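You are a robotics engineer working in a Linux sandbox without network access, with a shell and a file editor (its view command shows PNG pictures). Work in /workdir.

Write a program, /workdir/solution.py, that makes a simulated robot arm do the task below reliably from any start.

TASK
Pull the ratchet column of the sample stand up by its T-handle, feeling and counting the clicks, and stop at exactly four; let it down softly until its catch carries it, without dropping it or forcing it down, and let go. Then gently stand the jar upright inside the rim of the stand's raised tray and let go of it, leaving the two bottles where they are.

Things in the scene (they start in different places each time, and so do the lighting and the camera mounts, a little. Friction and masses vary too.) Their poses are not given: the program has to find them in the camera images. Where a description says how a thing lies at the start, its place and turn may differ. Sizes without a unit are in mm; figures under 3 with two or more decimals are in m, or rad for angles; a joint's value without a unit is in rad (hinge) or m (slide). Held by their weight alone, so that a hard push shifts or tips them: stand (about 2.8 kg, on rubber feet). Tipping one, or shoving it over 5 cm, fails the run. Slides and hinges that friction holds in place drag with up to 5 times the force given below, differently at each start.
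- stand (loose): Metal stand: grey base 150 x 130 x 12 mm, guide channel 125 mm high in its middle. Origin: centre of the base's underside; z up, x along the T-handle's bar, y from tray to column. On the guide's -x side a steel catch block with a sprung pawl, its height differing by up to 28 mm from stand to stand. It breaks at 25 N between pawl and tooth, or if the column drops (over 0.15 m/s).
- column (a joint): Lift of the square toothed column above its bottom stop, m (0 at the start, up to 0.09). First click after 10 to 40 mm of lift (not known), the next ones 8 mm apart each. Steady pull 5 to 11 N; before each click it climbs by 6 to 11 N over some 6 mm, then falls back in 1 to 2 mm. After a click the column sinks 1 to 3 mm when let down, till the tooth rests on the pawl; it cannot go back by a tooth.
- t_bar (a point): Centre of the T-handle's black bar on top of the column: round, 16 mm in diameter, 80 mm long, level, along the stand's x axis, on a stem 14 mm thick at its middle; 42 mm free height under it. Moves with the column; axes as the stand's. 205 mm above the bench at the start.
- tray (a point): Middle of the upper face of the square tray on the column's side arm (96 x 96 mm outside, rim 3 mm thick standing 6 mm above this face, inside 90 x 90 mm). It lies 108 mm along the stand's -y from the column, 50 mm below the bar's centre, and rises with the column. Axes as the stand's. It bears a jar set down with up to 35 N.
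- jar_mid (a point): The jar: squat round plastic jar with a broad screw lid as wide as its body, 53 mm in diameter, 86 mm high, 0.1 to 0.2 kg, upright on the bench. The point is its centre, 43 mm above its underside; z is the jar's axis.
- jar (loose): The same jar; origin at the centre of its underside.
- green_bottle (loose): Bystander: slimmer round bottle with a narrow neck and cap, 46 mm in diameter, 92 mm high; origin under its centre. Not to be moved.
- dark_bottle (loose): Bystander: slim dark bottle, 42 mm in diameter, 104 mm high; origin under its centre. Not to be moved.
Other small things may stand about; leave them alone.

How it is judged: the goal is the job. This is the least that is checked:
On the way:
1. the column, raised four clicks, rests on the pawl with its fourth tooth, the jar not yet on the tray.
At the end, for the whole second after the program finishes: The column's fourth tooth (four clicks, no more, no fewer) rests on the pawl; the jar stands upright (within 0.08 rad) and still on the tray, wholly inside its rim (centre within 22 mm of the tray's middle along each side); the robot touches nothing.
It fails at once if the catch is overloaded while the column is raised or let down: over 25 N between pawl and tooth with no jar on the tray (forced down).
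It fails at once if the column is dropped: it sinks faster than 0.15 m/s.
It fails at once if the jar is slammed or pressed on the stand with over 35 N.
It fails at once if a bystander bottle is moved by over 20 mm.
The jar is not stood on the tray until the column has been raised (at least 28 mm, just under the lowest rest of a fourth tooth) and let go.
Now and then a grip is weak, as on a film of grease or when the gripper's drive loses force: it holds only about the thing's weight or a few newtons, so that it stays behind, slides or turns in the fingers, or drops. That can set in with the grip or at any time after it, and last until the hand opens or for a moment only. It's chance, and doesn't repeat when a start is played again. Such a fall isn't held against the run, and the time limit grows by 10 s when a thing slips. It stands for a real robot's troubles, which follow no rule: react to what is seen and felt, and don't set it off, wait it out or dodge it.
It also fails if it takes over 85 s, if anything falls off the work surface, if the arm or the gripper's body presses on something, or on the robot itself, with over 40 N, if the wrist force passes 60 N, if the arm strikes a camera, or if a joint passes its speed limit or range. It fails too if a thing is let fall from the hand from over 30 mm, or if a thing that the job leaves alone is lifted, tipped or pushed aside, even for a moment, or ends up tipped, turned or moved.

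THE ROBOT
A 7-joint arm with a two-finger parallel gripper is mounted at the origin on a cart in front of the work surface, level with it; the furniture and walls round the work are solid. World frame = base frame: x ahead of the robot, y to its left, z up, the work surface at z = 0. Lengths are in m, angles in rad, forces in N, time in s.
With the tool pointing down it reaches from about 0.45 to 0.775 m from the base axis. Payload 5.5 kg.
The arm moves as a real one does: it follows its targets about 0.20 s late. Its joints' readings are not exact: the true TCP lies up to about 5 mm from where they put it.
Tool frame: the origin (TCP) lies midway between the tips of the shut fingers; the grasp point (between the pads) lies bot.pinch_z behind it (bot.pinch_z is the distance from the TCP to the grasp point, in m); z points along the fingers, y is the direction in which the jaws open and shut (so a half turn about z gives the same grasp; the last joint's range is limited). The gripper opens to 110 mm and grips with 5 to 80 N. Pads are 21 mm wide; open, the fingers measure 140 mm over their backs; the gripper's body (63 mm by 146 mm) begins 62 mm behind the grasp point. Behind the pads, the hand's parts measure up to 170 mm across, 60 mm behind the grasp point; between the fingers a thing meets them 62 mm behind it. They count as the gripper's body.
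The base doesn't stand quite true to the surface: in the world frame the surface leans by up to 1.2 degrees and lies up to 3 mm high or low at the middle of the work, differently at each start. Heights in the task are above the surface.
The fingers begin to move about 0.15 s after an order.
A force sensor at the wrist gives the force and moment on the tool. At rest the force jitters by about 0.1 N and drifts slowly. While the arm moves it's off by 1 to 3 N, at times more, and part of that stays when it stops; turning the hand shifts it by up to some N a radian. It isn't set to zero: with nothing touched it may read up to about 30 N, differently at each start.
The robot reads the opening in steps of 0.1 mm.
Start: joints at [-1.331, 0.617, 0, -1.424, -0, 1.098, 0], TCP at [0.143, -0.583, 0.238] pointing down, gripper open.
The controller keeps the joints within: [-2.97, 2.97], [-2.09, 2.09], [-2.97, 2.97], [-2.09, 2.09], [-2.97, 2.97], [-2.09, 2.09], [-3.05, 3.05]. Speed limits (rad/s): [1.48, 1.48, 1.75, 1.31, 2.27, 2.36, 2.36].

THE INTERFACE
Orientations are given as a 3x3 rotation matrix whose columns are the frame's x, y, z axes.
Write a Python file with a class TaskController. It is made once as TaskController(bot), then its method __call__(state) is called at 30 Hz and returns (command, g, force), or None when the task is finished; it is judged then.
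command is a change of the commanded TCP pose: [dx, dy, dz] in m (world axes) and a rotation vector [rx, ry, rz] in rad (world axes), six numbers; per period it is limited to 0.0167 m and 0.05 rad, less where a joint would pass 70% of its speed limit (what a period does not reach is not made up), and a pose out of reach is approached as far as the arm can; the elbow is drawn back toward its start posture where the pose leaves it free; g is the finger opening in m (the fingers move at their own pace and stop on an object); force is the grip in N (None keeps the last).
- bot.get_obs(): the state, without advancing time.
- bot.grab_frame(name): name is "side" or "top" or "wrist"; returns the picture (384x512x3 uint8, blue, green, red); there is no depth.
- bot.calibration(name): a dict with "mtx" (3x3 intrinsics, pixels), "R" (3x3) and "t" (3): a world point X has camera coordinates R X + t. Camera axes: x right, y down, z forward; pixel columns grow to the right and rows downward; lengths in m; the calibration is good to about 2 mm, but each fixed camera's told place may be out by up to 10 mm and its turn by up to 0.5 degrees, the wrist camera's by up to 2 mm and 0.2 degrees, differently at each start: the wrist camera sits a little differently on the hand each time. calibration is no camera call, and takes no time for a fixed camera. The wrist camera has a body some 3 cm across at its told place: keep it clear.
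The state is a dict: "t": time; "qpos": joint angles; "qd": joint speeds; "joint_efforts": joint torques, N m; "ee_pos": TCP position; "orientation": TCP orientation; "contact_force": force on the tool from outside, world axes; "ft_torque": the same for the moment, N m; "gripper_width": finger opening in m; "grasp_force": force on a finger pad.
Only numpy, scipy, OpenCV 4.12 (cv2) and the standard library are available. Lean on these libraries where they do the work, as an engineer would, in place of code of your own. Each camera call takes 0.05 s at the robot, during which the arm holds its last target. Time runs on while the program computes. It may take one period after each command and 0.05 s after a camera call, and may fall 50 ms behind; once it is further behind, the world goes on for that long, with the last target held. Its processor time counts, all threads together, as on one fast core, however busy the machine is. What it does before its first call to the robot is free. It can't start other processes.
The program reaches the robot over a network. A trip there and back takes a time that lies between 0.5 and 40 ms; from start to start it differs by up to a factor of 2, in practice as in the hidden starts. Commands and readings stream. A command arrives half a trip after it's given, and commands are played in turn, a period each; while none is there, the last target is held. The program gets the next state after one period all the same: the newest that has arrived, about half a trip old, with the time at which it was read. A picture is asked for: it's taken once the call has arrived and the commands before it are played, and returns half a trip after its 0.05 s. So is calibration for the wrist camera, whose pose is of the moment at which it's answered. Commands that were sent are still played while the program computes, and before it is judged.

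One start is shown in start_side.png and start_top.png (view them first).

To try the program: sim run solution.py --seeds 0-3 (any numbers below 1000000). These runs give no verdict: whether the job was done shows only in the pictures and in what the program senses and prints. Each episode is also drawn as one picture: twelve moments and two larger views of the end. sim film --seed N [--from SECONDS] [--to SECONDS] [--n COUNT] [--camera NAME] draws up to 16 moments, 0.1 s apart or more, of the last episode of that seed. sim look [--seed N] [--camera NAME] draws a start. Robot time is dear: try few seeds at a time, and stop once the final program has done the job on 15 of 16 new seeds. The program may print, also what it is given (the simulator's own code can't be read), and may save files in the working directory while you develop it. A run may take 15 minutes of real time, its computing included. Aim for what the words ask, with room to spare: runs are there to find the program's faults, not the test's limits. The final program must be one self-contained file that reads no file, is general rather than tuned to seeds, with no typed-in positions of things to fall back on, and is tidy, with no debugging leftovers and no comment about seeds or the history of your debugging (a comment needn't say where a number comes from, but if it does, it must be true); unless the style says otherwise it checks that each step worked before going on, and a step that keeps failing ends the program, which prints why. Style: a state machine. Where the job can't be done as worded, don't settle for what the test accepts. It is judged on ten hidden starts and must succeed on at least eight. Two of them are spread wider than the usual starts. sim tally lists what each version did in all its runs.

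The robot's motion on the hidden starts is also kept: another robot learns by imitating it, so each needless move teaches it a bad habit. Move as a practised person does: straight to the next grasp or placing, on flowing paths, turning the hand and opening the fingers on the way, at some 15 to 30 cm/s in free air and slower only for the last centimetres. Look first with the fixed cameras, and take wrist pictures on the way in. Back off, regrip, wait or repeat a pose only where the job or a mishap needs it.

View /workdir/start_side.png

View /workdir/start_top.png

```bash
cd /workdir; ls -la; sim --help; sim run --help; sim look --help; sim film --help; nproc; python3 -c "import cv2,scipy,numpy;print(cv2.__version__,scipy.__version__,numpy.__version__)"
```

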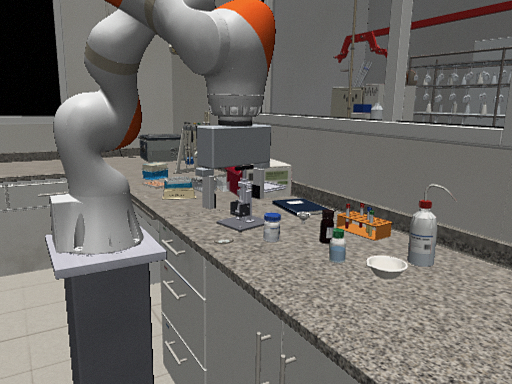

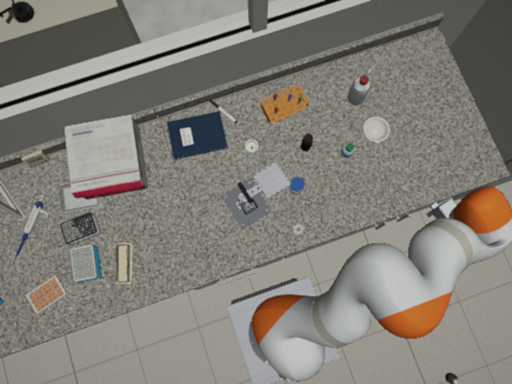

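```text
total 648
drwxr-xr-x  3 agent agent   4096 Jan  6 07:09 .
drwxr-xr-x 23 root  root    4096 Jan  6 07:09 ..
drwxr-xr-x  2 agent agent   4096 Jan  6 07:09 pics
-rw-r--r--  1 agent agent 357075 Jan  1  1970 start_side.png
-rw-r--r--  1 agent agent 288976 Jan  1  1970 start_top.png
usage: sim [-h] {run,look,film,tally} ...

positional arguments:
  {run,look,film,tally}

options:
  -h, --help            show this help message and exit
usage: sim run [-h] [--seeds SEEDS] [--film] program

positional arguments:
  program

options:
  -h, --help     show this help message and exit
  --seeds SEEDS
  --film
usage: sim look [-h] [--seed SEED] [--camera CAMERA]

options:
  -h, --help       show this help message and exit
  --seed SEED
  --camera CAMERA
usage: sim film [-h] [--seed SEED] [--from START] [--to STOP] [--n N]
                [--camera CAMERA]

options:
  -h, --help       show this help message and exit
  --seed SEED
  --from START
  --to STOP
  --n N
  --camera CAMERA
4
4.12.0 1.16.1 2.3.5
```

```bash
cd /workdir; sim look --seed 1; sim look --seed 2 --camera top; sim look --seed 2 --camera wrist; ls -la pics; sim tally
```

```text
picture: /workdir/pics/look_1.png
picture: /workdir/pics/look_2.png
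picture: /workdir/pics/look_3.png
total 968
drwxr-xr-x 2 agent agent   4096 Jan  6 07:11 .
drwxr-xr-x 3 agent agent   4096 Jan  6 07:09 ..
-rw-r--r-- 1 agent agent 351106 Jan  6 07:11 look_1.png
-rw-r--r-- 1 agent agent 293312 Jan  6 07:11 look_2.png
-rw-r--r-- 1 agent agent 333646 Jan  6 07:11 look_3.png
no runs yet
```

View /workdir/pics/look_1.png

View /workdir/pics/look_2.png

View /workdir/pics/look_3.png

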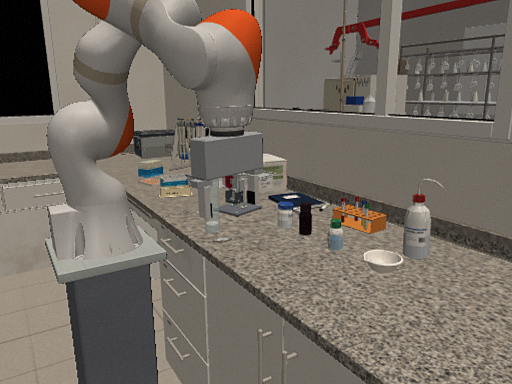

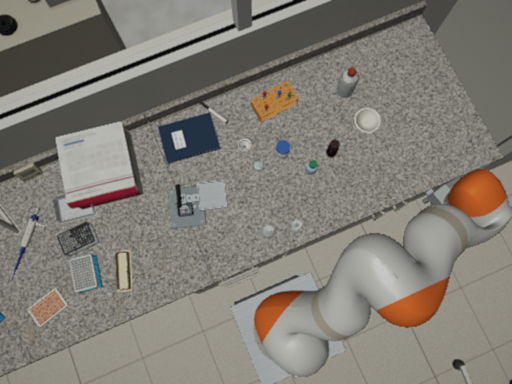

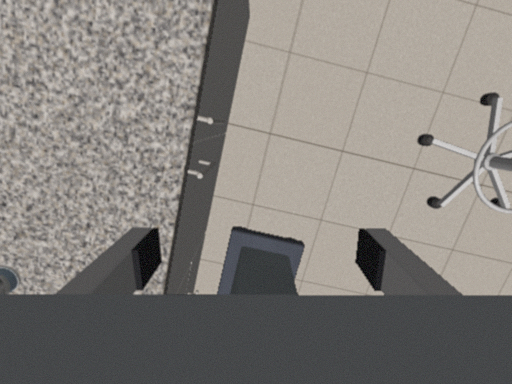

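```bash
cd /workdir; mkdir -p data; cat > cap.py <<'E'
import numpy as np, pickle, time, os
class TaskController:
    def __init__(s,bot):
        s.bot=bot
    def __call__(s,st):
        b=s.bot
        d={'st':st,'pinch':b.pinch_z}
        for n in('top','side','wrist'):
            d[n]=(b.grab_frame(n),b.calibration(n))
        tag='%d'%(time.time()*1000%1e9)
        pickle.dump(d,open('/workdir/data/cap_%s.pkl'%tag,'wb'))
        print(tag,st,b.pinch_z,[d[n][1] for n in('top','side','wrist')], [a for a in dir(b) if a[0]!='_'])
        return None
E
time sim run cap.py --seeds 0-7 | cut -c1-1500 | head -120; ls data pics
```

```text
seed 0: ran (1.52 s)
  peaks (forces smoothed over 0.04 s; joint_speed as a share of its limit): {'wrist_N': 0.05, 'joint_speed': 0.0}
  printed:
    219535465 {'t': 0.0, 'qpos': array([-1.33101501e+00,  6.17291802e-01,  2.88260219e-05, -1.42439383e+00,
           -3.36556407e-08,  1.09825868e+00,  2.82932843e-05]), 'qd': array([-0.00378209, -0.00153105, -0.00339713, -0.00017176,  0.00204255,
            0.00608627,  0.00060937]), 'joint_efforts': array([-1.68019853e-01, -5.97975838e+01, -4.89020981e-01,  2.49698945e+01,
           -6.42905403e-01, -5.33242769e-02,  4.51978242e-02]), 'ee_pos': array([ 0.14251966, -0.58287045,  0.23751738]), 'orientation': array([[-2.37485223e-01,  9.71391066e-01,  4.07681422e-04],
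           [ 9.71389753e-01,  2.37485573e-01, -1.59721760e-03],
           [-1.64834136e-03,  1.67019785e-05, -9.99998641e-01]]), 'contact_force': array([ 3.00434825,  5.71321895, -9.56574137]), 'ft_torque': array([ 0.19047432, -0.1947267 , -0.05803224]), 'grasp_force': 0.0, 'gripper_width': 0.11044799999999999} 0.0125 [{'mtx': array([[481.18084821,   0.        , 254.53980596],
           [  0.        , 481.18084821, 188.46595169],
           [  0.        ,   0.        ,   1.        ]]), 'R': array([[-0.37225287, -0.92809428, -0.00829505],
           [-0.90420458,  0.36465815, -0.22234773],
           [ 0.20938451, -0.07526916, -0.97493214]]), 't': array([0.12265223, 0.51513548, 1.68941168])}, {'mtx': array([[408.17641391,   0.        , 251.71881077],
           [  0.        , 408.17641391, 190.21742068],
           [  0.        ,   0.        ,   1.        ]]), 'R': array([[ 0.84696415, -0.53065753, -0.03247022],
           [-0.13344496, -0.1530732 , -0.97916344],
           [ 0.51463013,  0.83364932, -0.20046109]]), 't': array([-0.46139698,  0.18795881,  1.27614664])}, {'mtx': array([[269.56998058,   0.        , 257.37189951],
           [  0.        , 269.56998058, 191.70920974],
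           [  0.        ,   0.        ,   1.        ]]), 'R': array([[-9.71326318e-01, -2.37749898e-01,  4.13210777e-04],
           [-2.29455687e-01,  9.37892590e-01,  2.60206797e-01],
           [-6.22516869e-02,  2.52650897e-01, -9.65552822e-01]]), 't': array([-0.00091942,  0.54515351,  0.53598128])}] ['MotionError', 'calibration', 'get_obs', 'grab_frame', 'pinch_z']
seed 1: ran (1.52 s)
  peaks (forces smoothed over 0.04 s; joint_speed as a share of its limit): {'wrist_N': 0.04, 'joint_speed': 0.0}
  printed:
    219535059 {'t': 0.0, 'qpos': array([-1.33099681e+00,  6.17308550e-01,  3.37885273e-06, -1.42441189e+00,
            5.21471599e-06,  1.09830688e+00, -7.69148406e-06]), 'qd': array([-0.00336456, -0.00080459,  0.00444649,  0.00283727,  0.00216465,
            0.00377251,  0.00174987]), 'joint_efforts': array([ 9.67756655e-01, -6.00188274e+01,  8.05769404e-02,  2.48998570e+01,
           -5.39862338e-01, -7.67680209e-03,  4.44770495e-02]), 'ee_pos': array([ 0.14251198, -0.5828475 ,  0.23750087]), 'orientation': array([[-2.37515437e-01,  9.71383690e-01,  3.78192147e-04],
           [ 9.71382503e-01,  2.37515738e-01, -1.51896805e-03],
           [-1.56532737e-03,  6.59087499e-06, -9.99998775e-01]]), 'contact_force': array([ 0.8339019 , -5.49016917, -2.4678319 ]), 'ft_torque': array([-0.06669623, -0.00838803, -0.01750277]), 'grasp_force': 0.0, 'gripper_width': 0.11044799999999999} 0.0125 [{'mtx': array([[481.18084821,   0.        , 254.53980596],
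           [  0.        , 481.18084821, 188.46595169],
           [  0.        ,   0.        ,   1.        ]]), 'R': array([[-4.46639578e-01, -8.94713963e-01, -1.08004715e-04],
           [-8.77376117e-01,  4.38008199e-01, -1.95857007e-01],
           [ 1.75283306e-01, -8.73827300e-02, -9.80632460e-01]]), 't': array([0.13961322, 0.47394118, 1.69566689])}, {'mtx': array([[408.17641391,   0.        , 251.71881077],
           [  0.        , 408.17641391, 190.21742068],
           [  0.        ,   0.        ,   1.        ]]), 'R': array([[ 0.85026443, -0.5257676 , -0.02487626],
           [-0.152052  , -0.20010087, -0.96790487],
           [ 0.50391526,  0.82675756, -0.25008267]]), 't': array([-0.47268171,  0.16983105,  1.27668141])}, {'mtx': array([[269.56998058,   0.        , 257.37189951],
           [  0.        , 269.56998058, 191.70920974],
           [  0.        ,   0.        ,   1.        ]]), 'R': array([[-9.71326331e-01, -2.37749843e-01,  4.13354981e-04],
           [-2.29455606e-01,  9.37892649e-01,  2.60206657e-01],
           [-6.22517746e-02,  2.52650731e-01, -9.65552860e-01]]), 't': array([-0.00092058,  0.54515383,  0.53597985])}] ['MotionError', 'calibration', 'get_obs', 'grab_frame', 'pinch_z']
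seed 2: ran (1.56 s)
  peaks (forces smoothed over 0.04 s; joint_speed as a share of its limit): {'wrist_N': 0.03, 'joint_speed': 0.0}
  printed:
    219535375 {'t': 0.0, 'qpos': array([-1.33097235e+00,  6.17309092e-01,  1.52471661e-05, -1.42439559e+00,
           -1.45887960e-05,  1.09832170e+00,  4.71329749e-06]), 'qd': array([ 0.00238168,  0.0013058 ,  0.002316  , -0.00311974,  0.00177661,
            0.0005325 ,  0.00047349]), 'joint_efforts': array([-4.29220664e-01, -5.97321500e+01, -6.65630803e-01,  2.49967558e+01,
           -6.43402080e-01, -5.65878849e-02, -7.92571586e-03]), 'ee_pos': array([ 0.14252863, -0.58284684,  0.23750635]), 'orientation': array([[-2.37545290e-01,  9.71376394e-01,  3.68012422e-04],
           [ 9.71375201e-01,  2.37545575e-01, -1.52242945e-03],
           [-1.56627175e-03, -4.16780352e-06, -9.99998773e-01]]), 'contact_force': array([-0.22517395, -2.05625675, -8.22066139]), 'ft_torque': array([ 0.00066216,  0.12648364, -0.03274587]), 'grasp_force': 0.0, 'gripper_width': 0.11044799999999999} 0.0125 [{'mtx': array([[481.18084821,   0.        , 254.53980596],
           [  0.        , 481.18084821, 188.46595169],
           [  0.        ,   0.        ,   1.        ]]), 'R': array([[-0.39663947, -0.91765972, -0.02403681],
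           [-0.89314473,  0.39182757, -0.2208249 ],
           [ 0.21206041, -0.06611952, -0.97501723]]), 't': array([0.12355638, 0.50334336, 1.71243122])}, {'mtx': array([[408.17641391,   0.        , 251.71881077],
           [  0.        , 408.17641391, 190.21742068],
           [  0.        ,   0.        ,   1.        ]]), 'R': array([[ 0.85536561, -0.51754081, -0.02238726],
           [-0.1181706 , -0.15286459, -0.98115652],
           [ 0.50436632,  0.84189306, -0.19191322]]), 't': array([-0.46528276,  0.20544199,  1.27084204])}, {'mtx': array([[269.56998058,   0.        , 257.37189951],
           [  0.        , 269.56998058, 191.70920974],
           [  0.        ,   0.        ,   1.        ]]), 'R': array([[-9.71326320e-01, -2.37749887e-01,  4.13218956e-04],
           [-2.29455676e-01,  9.37892601e-01,  2.60206768e-01],
           [-6.22516846e-02,  2.52650867e-01, -9.65552830e-01]]), 't': array([-0.00092375,  0.54515586,  0.53597973])}] ['MotionError', 'calibration', 'get_obs', 'grab_frame', 'pinch_z']
seed 3: ran (1.52 s)
  peaks (forces smoothed over 0.04 s; joint_speed as a share of its limit): {'wrist_N': 0.04, 'joint_speed': 0.0}
  printed:
    219535259 {'t': 0.0, 'qpos': array([-1.33098981e+00,  6.17305770e-01, -3.03113594e-06, -1.42439780e+00,
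            2.95482190e-05,  1.09829723e+00,  1.02161494e-05]), 'qd': array([ 1.94775551e-04,  2.78538047e-03, -6.00655534e-04, -6.10743375e-04,
           -6.95594118e-05, -9.31200315e-04,  4.24535444e-05]), 'joint_efforts': array([-1.21838275e+00, -6.01077569e+01, -1.05723005e+00,  2.47648835e+01,
           -6.82690809e-01,  1.22851489e-02,  5.46507696e-02]), 'ee_pos': array([ 0.14252082, -0.58285525,  0.23750757]), 'orientation': array([[-2.37488996e-01,  9.71390146e-01,  4.01936145e-04],
           [ 9.71388925e-01,  2.37489335e-01, -1.54046084e-03],
           [-1.59184402e-03,  2.45938223e-05, -9.99998733e-01]]), 'contact_force': array([2.70992396, 0.02328926, 0.3198447 ]), 'ft_torque': array([ 0.00101105, -0.0373691 , -0.0262693 ]), 'grasp_force': 0.0, 'gripper_width': 0.11044799999999999} 0.0125 [{'mtx': array([[481.18084821,   0.        , 254.53980596],
           [  0.        , 481.18084821, 188.46595169],
           [  0.        ,   0.        ,   1.        ]]), 'R': array([[-0.37843443, -0.92558439, -0.00899551],
           [-0.89997868,  0.37020246, -0.23019232],
           [ 0.21639258, -0.07901693, -0.97310358]]), 't': array([0.1022987 , 0.5002152 , 1.69889121])}, {'mtx': array([[408.17641391,   0.        , 251.71881077],
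           [  0.        , 408.17641391, 190.21742068],
           [  0.        ,   0.        ,   1.        ]]), 'R': array([[ 0.8523227 , -0.52096725,  0.04625075],
           [-0.07299057, -0.20604702, -0.97581607],
           [ 0.51789805,  0.82833432, -0.21364425]]), 't': array([-0.47146959,  0.13654584,  1.27829701])}, {'mtx': array([[269.56998058,   0.        , 257.37189951],
           [  0.        , 269.56998058, 191.70920974],
           [  0.        ,   0.        ,   1.        ]]), 'R': array([[-9.71326279e-01, -2.37750056e-01,  4.13345525e-04],
           [-2.29455812e-01,  9.37892588e-01,  2.60206693e-01],
           [-6.22518297e-02,  2.52650754e-01, -9.65552850e-01]]), 't': array([-0.00092093,  0.5451542 ,  0.53598041])}] ['MotionError', 'calibration', 'get_obs', 'grab_frame', 'pinch_z']
seed 4: ran (1.55 s)
  peaks (forces smoothed over 0.04 s; joint_speed as a share of its limit): {'wrist_N': 0.03, 'joint_speed': 0.0}
  printed:
    219539270 {'t': 0.0, 'qpos': array([-1.33099253e+00,  6.17309193e-01,  9.83408153e-06, -1.42438305e+00,
            8.85996168e-06,  1.09829597e+00, -2.91711185e-05]), 'qd': array([-0.00114159, -0.00176764, -0.00165748,  0.00081965,  0.00160815,
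           -0.00030529, -0.00012698]), 'joint_efforts': array([ 7.31930180e-01, -6.02266950e+01, -1.07559039e-01,  2.47964265e+01,
           -6.05082127e-01,  5.33930620e-02, -1.97647979e-02]), 'ee_pos': array([ 0.14252278, -0.58286177,  0.23751078]), 'orientation': array([[-2.37543933e-01,  9.71376716e-01,  3.94278385e-04],
           [ 9.71375471e-01,  2.37544259e-01, -1.55529589e-03],
           [-1.60443678e-03,  1.35412495e-05, -9.99998713e-01]]), 'contact_force': array([-6.78315944, -0.59842782, -2.03392852]), 'ft_torque': array([ 0.00509907,  0.21845032, -0.04964062]), 'grasp_force': 0.0, 'gripper_width': 0.11044799999999999} 0.0125 [{'mtx': array([[481.18084821,   0.        , 254.53980596],
           [  0.        , 481.18084821, 188.46595169],
           [  0.        ,   0.        ,   1.        ]]), 'R': array([[-0.41908292, -0.90794724,  0.00114387],
           [-0.88557784,  0.40847925, -0.22112575],
           [ 0.20030326, -0.09368301, -0.97524463]]), 't': array([0.1334703 , 0.51452622, 1.67958134])}, {'mtx': array([[408.17641391,   0.        , 251.71881077],
           [  0.        , 408.17641391, 190.21742068],
           [  0.        ,   0.        ,   1.        ]]), 'R': array([[ 0.84814067, -0.52965648,  0.01101843],
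           [-0.11189171, -0.19942435, -0.97350407],
           [ 0.51782009,  0.82443553, -0.22840408]]), 't': array([-0.48397512,  0.18462115,  1.2729585 ])}, {'mtx': array([[269.56998058,   0.        , 257.37189951],
           [  0.        , 269.56998058, 191.70920974],
           [  0.        ,   0.        ,   1.        ]]), 'R': array([[-9.71326325e-01, -2.37749865e-01,  4.13346328e-04],
           [-2.29455637e-01,  9.37892669e-01,  2.60206557e-01],
           [-6.22517484e-02,  2.52650634e-01, -9.65552887e-01]]), 't': array([-0.0009199 ,  0.54515334,  0.53597948])}] ['MotionError', 'calibration', 'get_obs', 'grab_frame', 'pinch_z']
seed 5: ran (1.53 s)
  peaks (forces smoothed over 0.04 s; joint_speed as a share of its limit): {'wrist_N': 0.03, 'joint_speed': 0.0}
  printed:
    219539041 {'t': 0.0, 'qpos': array([-1.33098850e+00,  6.17289901e-01,  5.15899977e-06, -1.42442538e+00,
            1.24038167e-05,  1.09827323e+00, -3.48155167e-05]), 'qd': array([-2.01822329e-03, -3.17229815e-03,  1.32333400e-03, -5.33909362e-05,
            1.38992075e-03, -4.91270292e-03, -2.31322706e-03]), 'joint_efforts': array([ -0.21355689, -59.639028  ,  -0.52284587,  24.99424415,
            -0.66835526,  -0.08279505,   0.06524263]), 'ee_pos': array([ 0.14252087, -0.58285105,  0.23750726]), 'orientation': array([[-2.37548069e-01,  9.71375704e-01,  3.94646484e-04],
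           [ 9.71374460e-01,  2.37548397e-01, -1.55490850e-03],
           [-1.60414798e-03,  1.39840036e-05, -9.99998713e-01]]), 'contact_force': array([ 1.2819379 , -6.71063392, -1.32133052]), 'ft_torque': array([-0.37200933, -0.11238596,  0.22186551]), 'grasp_force': 0.0, 'gripper_width': 0.11044799999999999} 0.0125 [{'mtx': array([[481.18084821,   0.        , 254.53980596],
           [  0.        , 481.18084821, 188.46595169],
           [  0.        ,   0.        ,   1.        ]]), 'R': array([[-0.38895285, -0.92105288, -0.01942363],
           [-0.8953071 ,  0.38288153, -0.2276553 ],
           [ 0.21711952, -0.07115706, -0.97354804]]), 't': array([0.11316161, 0.50976   , 1.70628532])}, {'mtx': array([[408.17641391,   0.        , 251.71881077],
           [  0.        , 408.17641391, 190.21742068],
           [  0.        ,   0.        ,   1.        ]]), 'R': array([[ 0.86433296, -0.50195928, -0.03107113],
data:
cap_219535059.pkl
cap_219535259.pkl
cap_219535375.pkl
cap_219535465.pkl
cap_219539041.pkl
cap_219539270.pkl
cap_219539466.pkl
cap_219539538.pkl

pics:
look_1.png
look_2.png
look_3.png

real	0m8.368s
user	0m0.021s
sys	0m0.018s
```

```bash
cd /workdir; cat > v.py <<'E'
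import pickle,glob,cv2,numpy as np
def ortho(img,c,z,x0=.3,x1=.9,y0=-.4,y1=.4,res=.0015):
    xs=np.arange(x1,x0,-res); ys=np.arange(y1,y0,-res)
    X,Y=np.meshgrid(xs,ys,indexing='ij')
    P=np.stack([X,Y,np.full_like(X,z)],-1)@c['R'].T+c['t']; p=P@c['mtx'].T
    return cv2.remap(img,(p[...,0]/p[...,2]).astype('f4'),(p[...,1]/p[...,2]).astype('f4'),cv2.INTER_CUBIC)
T=[];S=[]
for f in sorted(glob.glob('data/cap_*')):
    d=pickle.load(open(f,'rb'))
    T.append(ortho(*d['top'],0.05))
    S.append(cv2.resize(d['side'][0][150:280,180:370],(532,364),interpolation=cv2.INTER_CUBIC))
    for n in('top','side','wrist'):
        c=d[n][1];print(n,(-c['R'].T@c['t']).round(3),end=' ')
    print()
st=d['st'];c=d['wrist'][1]
print(st['orientation'].T@(-c['R'].T@c['t']-st['ee_pos']), st['orientation'].T@c['R'].T)
cv2.imwrite('t.png',np.vstack([np.hstack(T[i:i+3]) for i in (0,3,5)]))
cv2.imwrite('s.png',np.vstack([np.hstack(S[i:i+3]) for i in (0,3,5)]))
E
python3 v.py
```

View /workdir/t.png

View /workdir/s.png

```text
top [0.181 0.065 1.756] side [-0.216 -1.27   0.472] wrist [ 0.158 -0.647  0.376] 
top [0.121 0.044 1.769] side [-0.25  -1.276  0.428] wrist [ 0.158 -0.647  0.376] 
top [0.135 0.029 1.784] side [-0.219 -1.279  0.435] wrist [ 0.158 -0.647  0.376] 
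top [0.158 0.053 1.763] side [-0.241 -1.28   0.425] wrist [ 0.158 -0.647  0.376] 
top [0.13  0.03  1.779] side [-0.213 -1.288  0.425] wrist [ 0.158 -0.647  0.376] 
top [0.175 0.068 1.752] side [-0.228 -1.269  0.476] wrist [ 0.158 -0.647  0.376] 
top [0.135 0.043 1.748] side [-0.245 -1.299  0.406] wrist [ 0.158 -0.647  0.376] 
top [0.161 0.038 1.786] side [-0.233 -1.279  0.472] wrist [ 0.158 -0.647  0.376] 
[-0.06603926 -0.00058676 -0.13804419] [[-2.53343203e-04  9.65140143e-01  2.61733530e-01]
 [-9.99999889e-01 -1.40582633e-04 -4.49545889e-04]
 [-3.97079595e-04 -2.61733615e-01  9.65140071e-01]]
```

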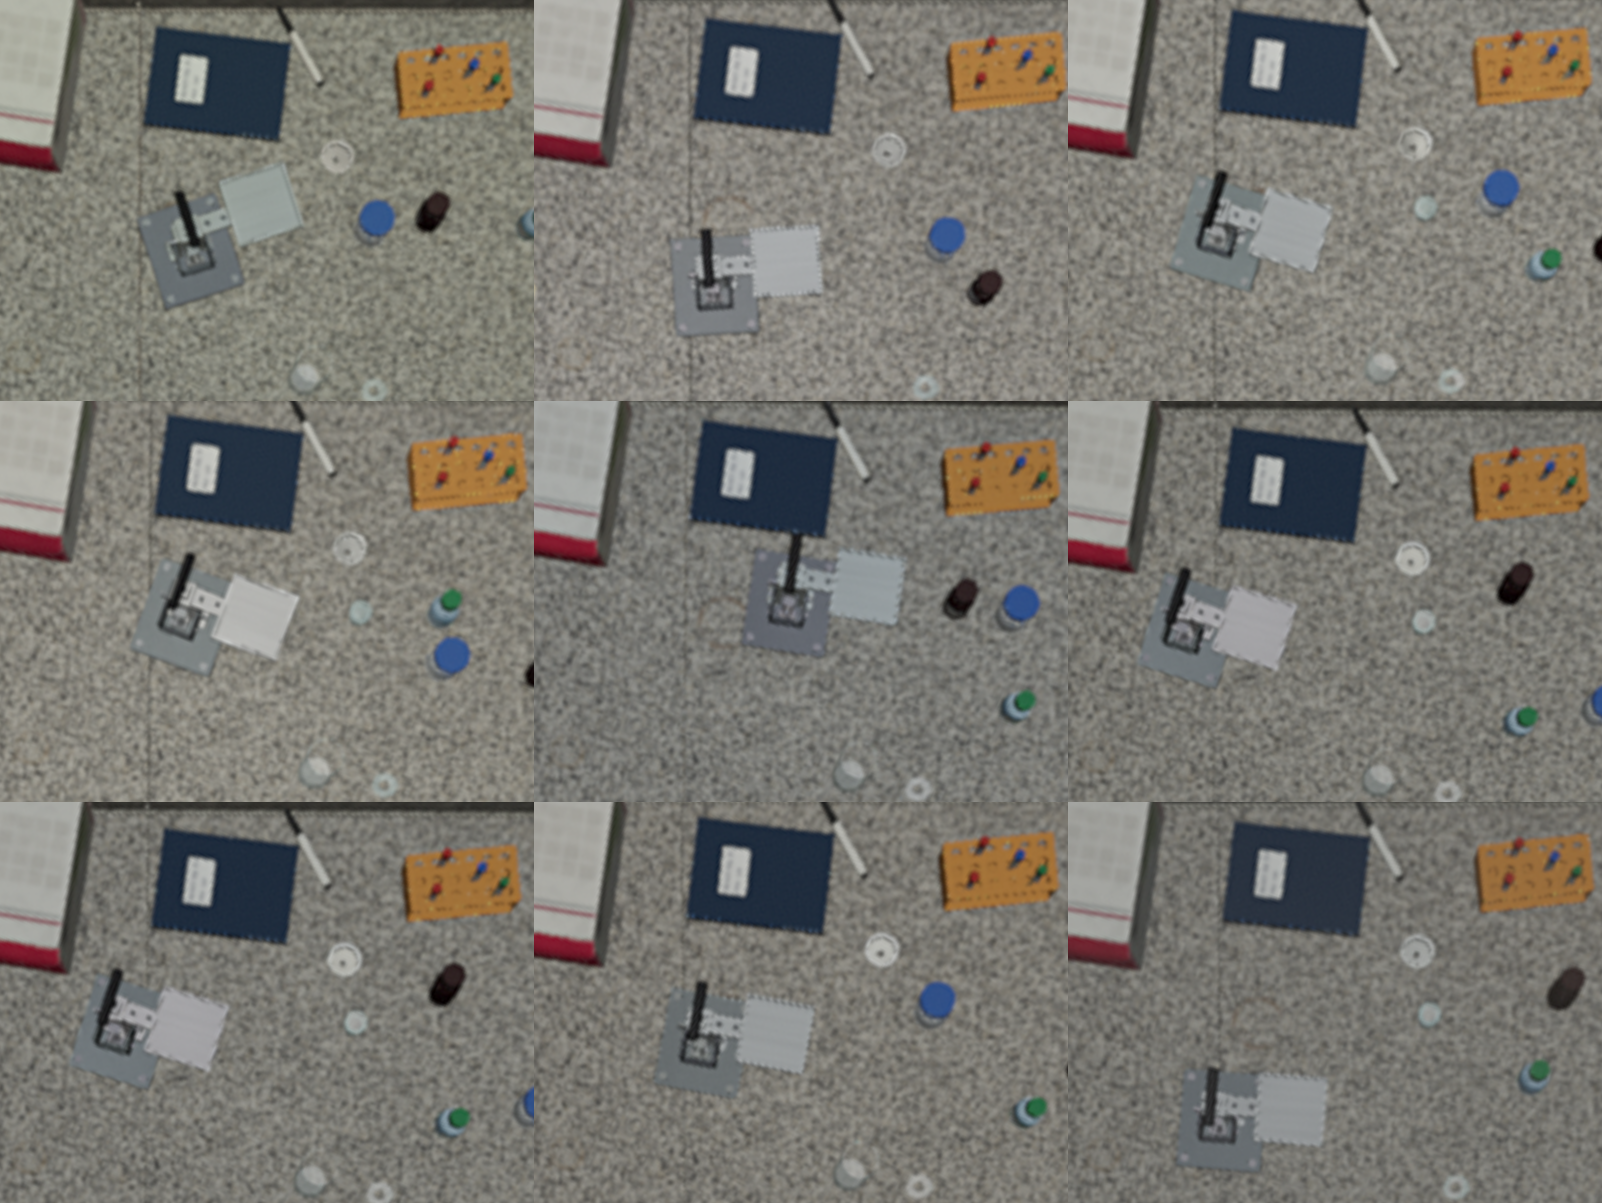

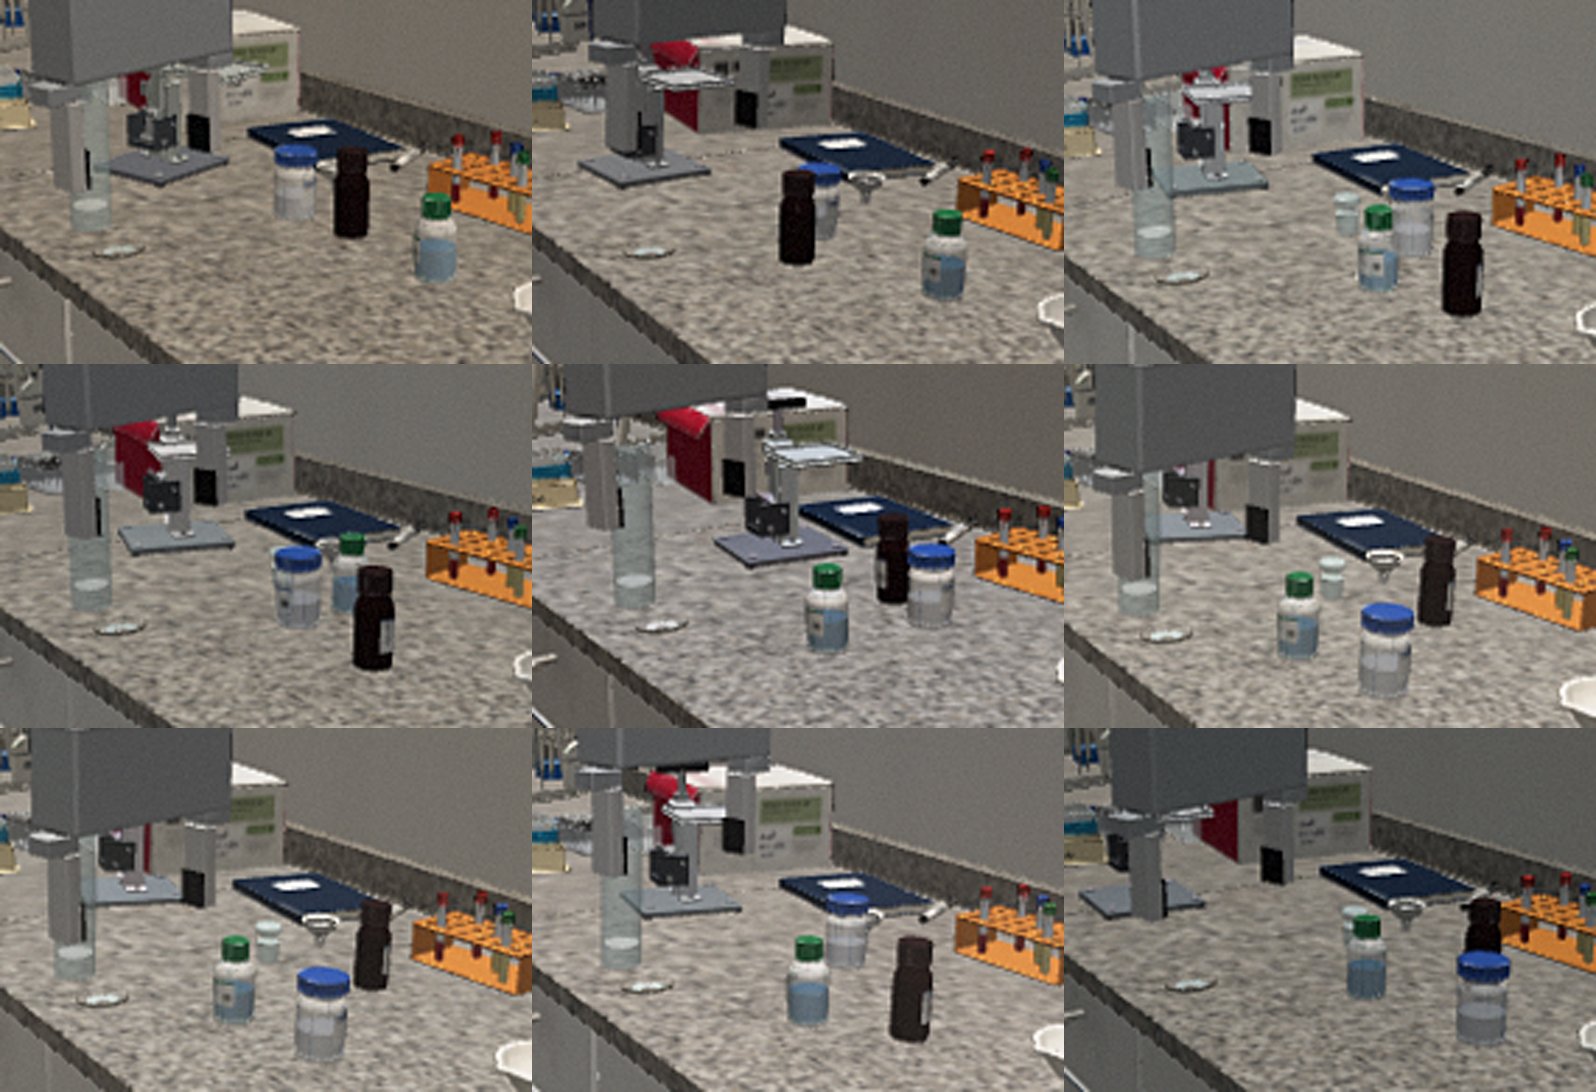

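```bash
cd /workdir; cat > topv.py <<'E'
import cv2,numpy as np
BAR_Z=.205;TRAY_Z=.155
def project(cal,P):
    p=(np.asarray(P)@cal['R'].T+cal['t'])@cal['mtx'].T
    return p[...,:2]/p[...,2:]
AREA=(0.30,0.90,-0.65,0.55)
def plan_view(img,cal,z,res):
    x0,x1,y0,y1=AREA
    A=np.array([[0,res,x0],[res,0,y0],[0,0,z]])
    H=cal['mtx']@(cal['R']@A+np.outer(cal['t'],[0,0,1]))
    return cv2.warpPerspective(img,H,(int((y1-y0)/res),int((x1-x0)/res)),flags=cv2.INTER_LINEAR|cv2.WARP_INVERSE_MAP,borderMode=cv2.BORDER_REPLICATE)
def find_stand(img,cal):
    res=.003
    g=cv2.cvtColor(img,cv2.COLOR_BGR2GRAY).astype('f4')
    bar=plan_view(g,cal,BAR_Z,res); tray=plan_view(g,cal,TRAY_Z+.003,res)
    level=np.median(bar)
    dark=np.clip((.75*level-bar)/(.4*level),0,1)
    # tray: bright and smooth
    n=19
    m=cv2.blur(tray,(n,n)); sd=np.sqrt(np.maximum(cv2.blur(tray*tray,(n,n))-m*m,0))
    flat=np.clip((m/level-.9)/.25,0,1)*np.clip(1.3-sd/(.1*m+1),0,1)
    k=np.arange(-18,19)*res; X,Y=np.meshgrid(k,k,indexing='ij')
    best=[]
    for a in np.radians(np.arange(-90,90,6)):
        u=np.abs(X*np.cos(a)+Y*np.sin(a)); v=np.abs(-X*np.sin(a)+Y*np.cos(a))
        i=(u<.04)&(v<.007); o=(u<.052)&(v<.022)&~((u<.043)&(v<.011))
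        s=cv2.filter2D(dark,-1,(i/i.sum()-o/o.sum()).astype('f4'))
        for yaw in(a,a+np.pi):
            M=np.float32([[1,0,-.108*np.cos(yaw)/res],[0,1,.108*np.sin(yaw)/res]])
            t=s*cv2.warpAffine(flat,M,flat.shape[::-1],flags=cv2.INTER_LINEAR|cv2.WARP_INVERSE_MAP)
            _,sc,_,(c,r)=cv2.minMaxLoc(t)
            best.append((sc,AREA[0]+r*res,AREA[2]+c*res,yaw))
    return sorted(best)[::-1]
if __name__=='__main__':
    import pickle,glob,time
    for f in sorted(glob.glob('data/cap_*')):
        d=pickle.load(open(f,'rb'));t=time.process_time()
        b=find_stand(*d['top']);t=time.process_time()-t
        alt=[x for x in b if np.hypot(x[1]-b[0][1],x[2]-b[0][2])>.04][:1]
        print(np.round(b[0],3),np.round(alt,3),t)
E
python3 topv.py
```

```text
[0.813 0.537 0.115 0.314] [[0.779 0.648 0.484 1.361]] 0.226589096
[0.754 0.48  0.133 0.105] [[0.731 0.648 0.463 1.257]] 0.10080088800000009
[ 0.844  0.561  0.166 -0.314] [[0.702 0.798 0.256 2.932]] 0.09977560799999996
[ 0.833  0.588  0.121 -0.419] [[0.702 0.663 0.472 1.257]] 0.09826710800000005
[ 0.676  0.603  0.016 -0.209] [[0.637 0.654 0.469 1.257]] 0.09652024999999997
[ 0.85   0.567  0.22  -0.314] [[0.679 0.645 0.472 1.257]] 0.09744208700000001
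[ 0.85   0.546  0.145 -0.209] [[0.663 0.651 0.472 1.257]] 0.0980652179999999
[ 0.705  0.429  0.175 -0.105] [[0.656 0.651 0.472 1.257]] 0.0977756970000001
```

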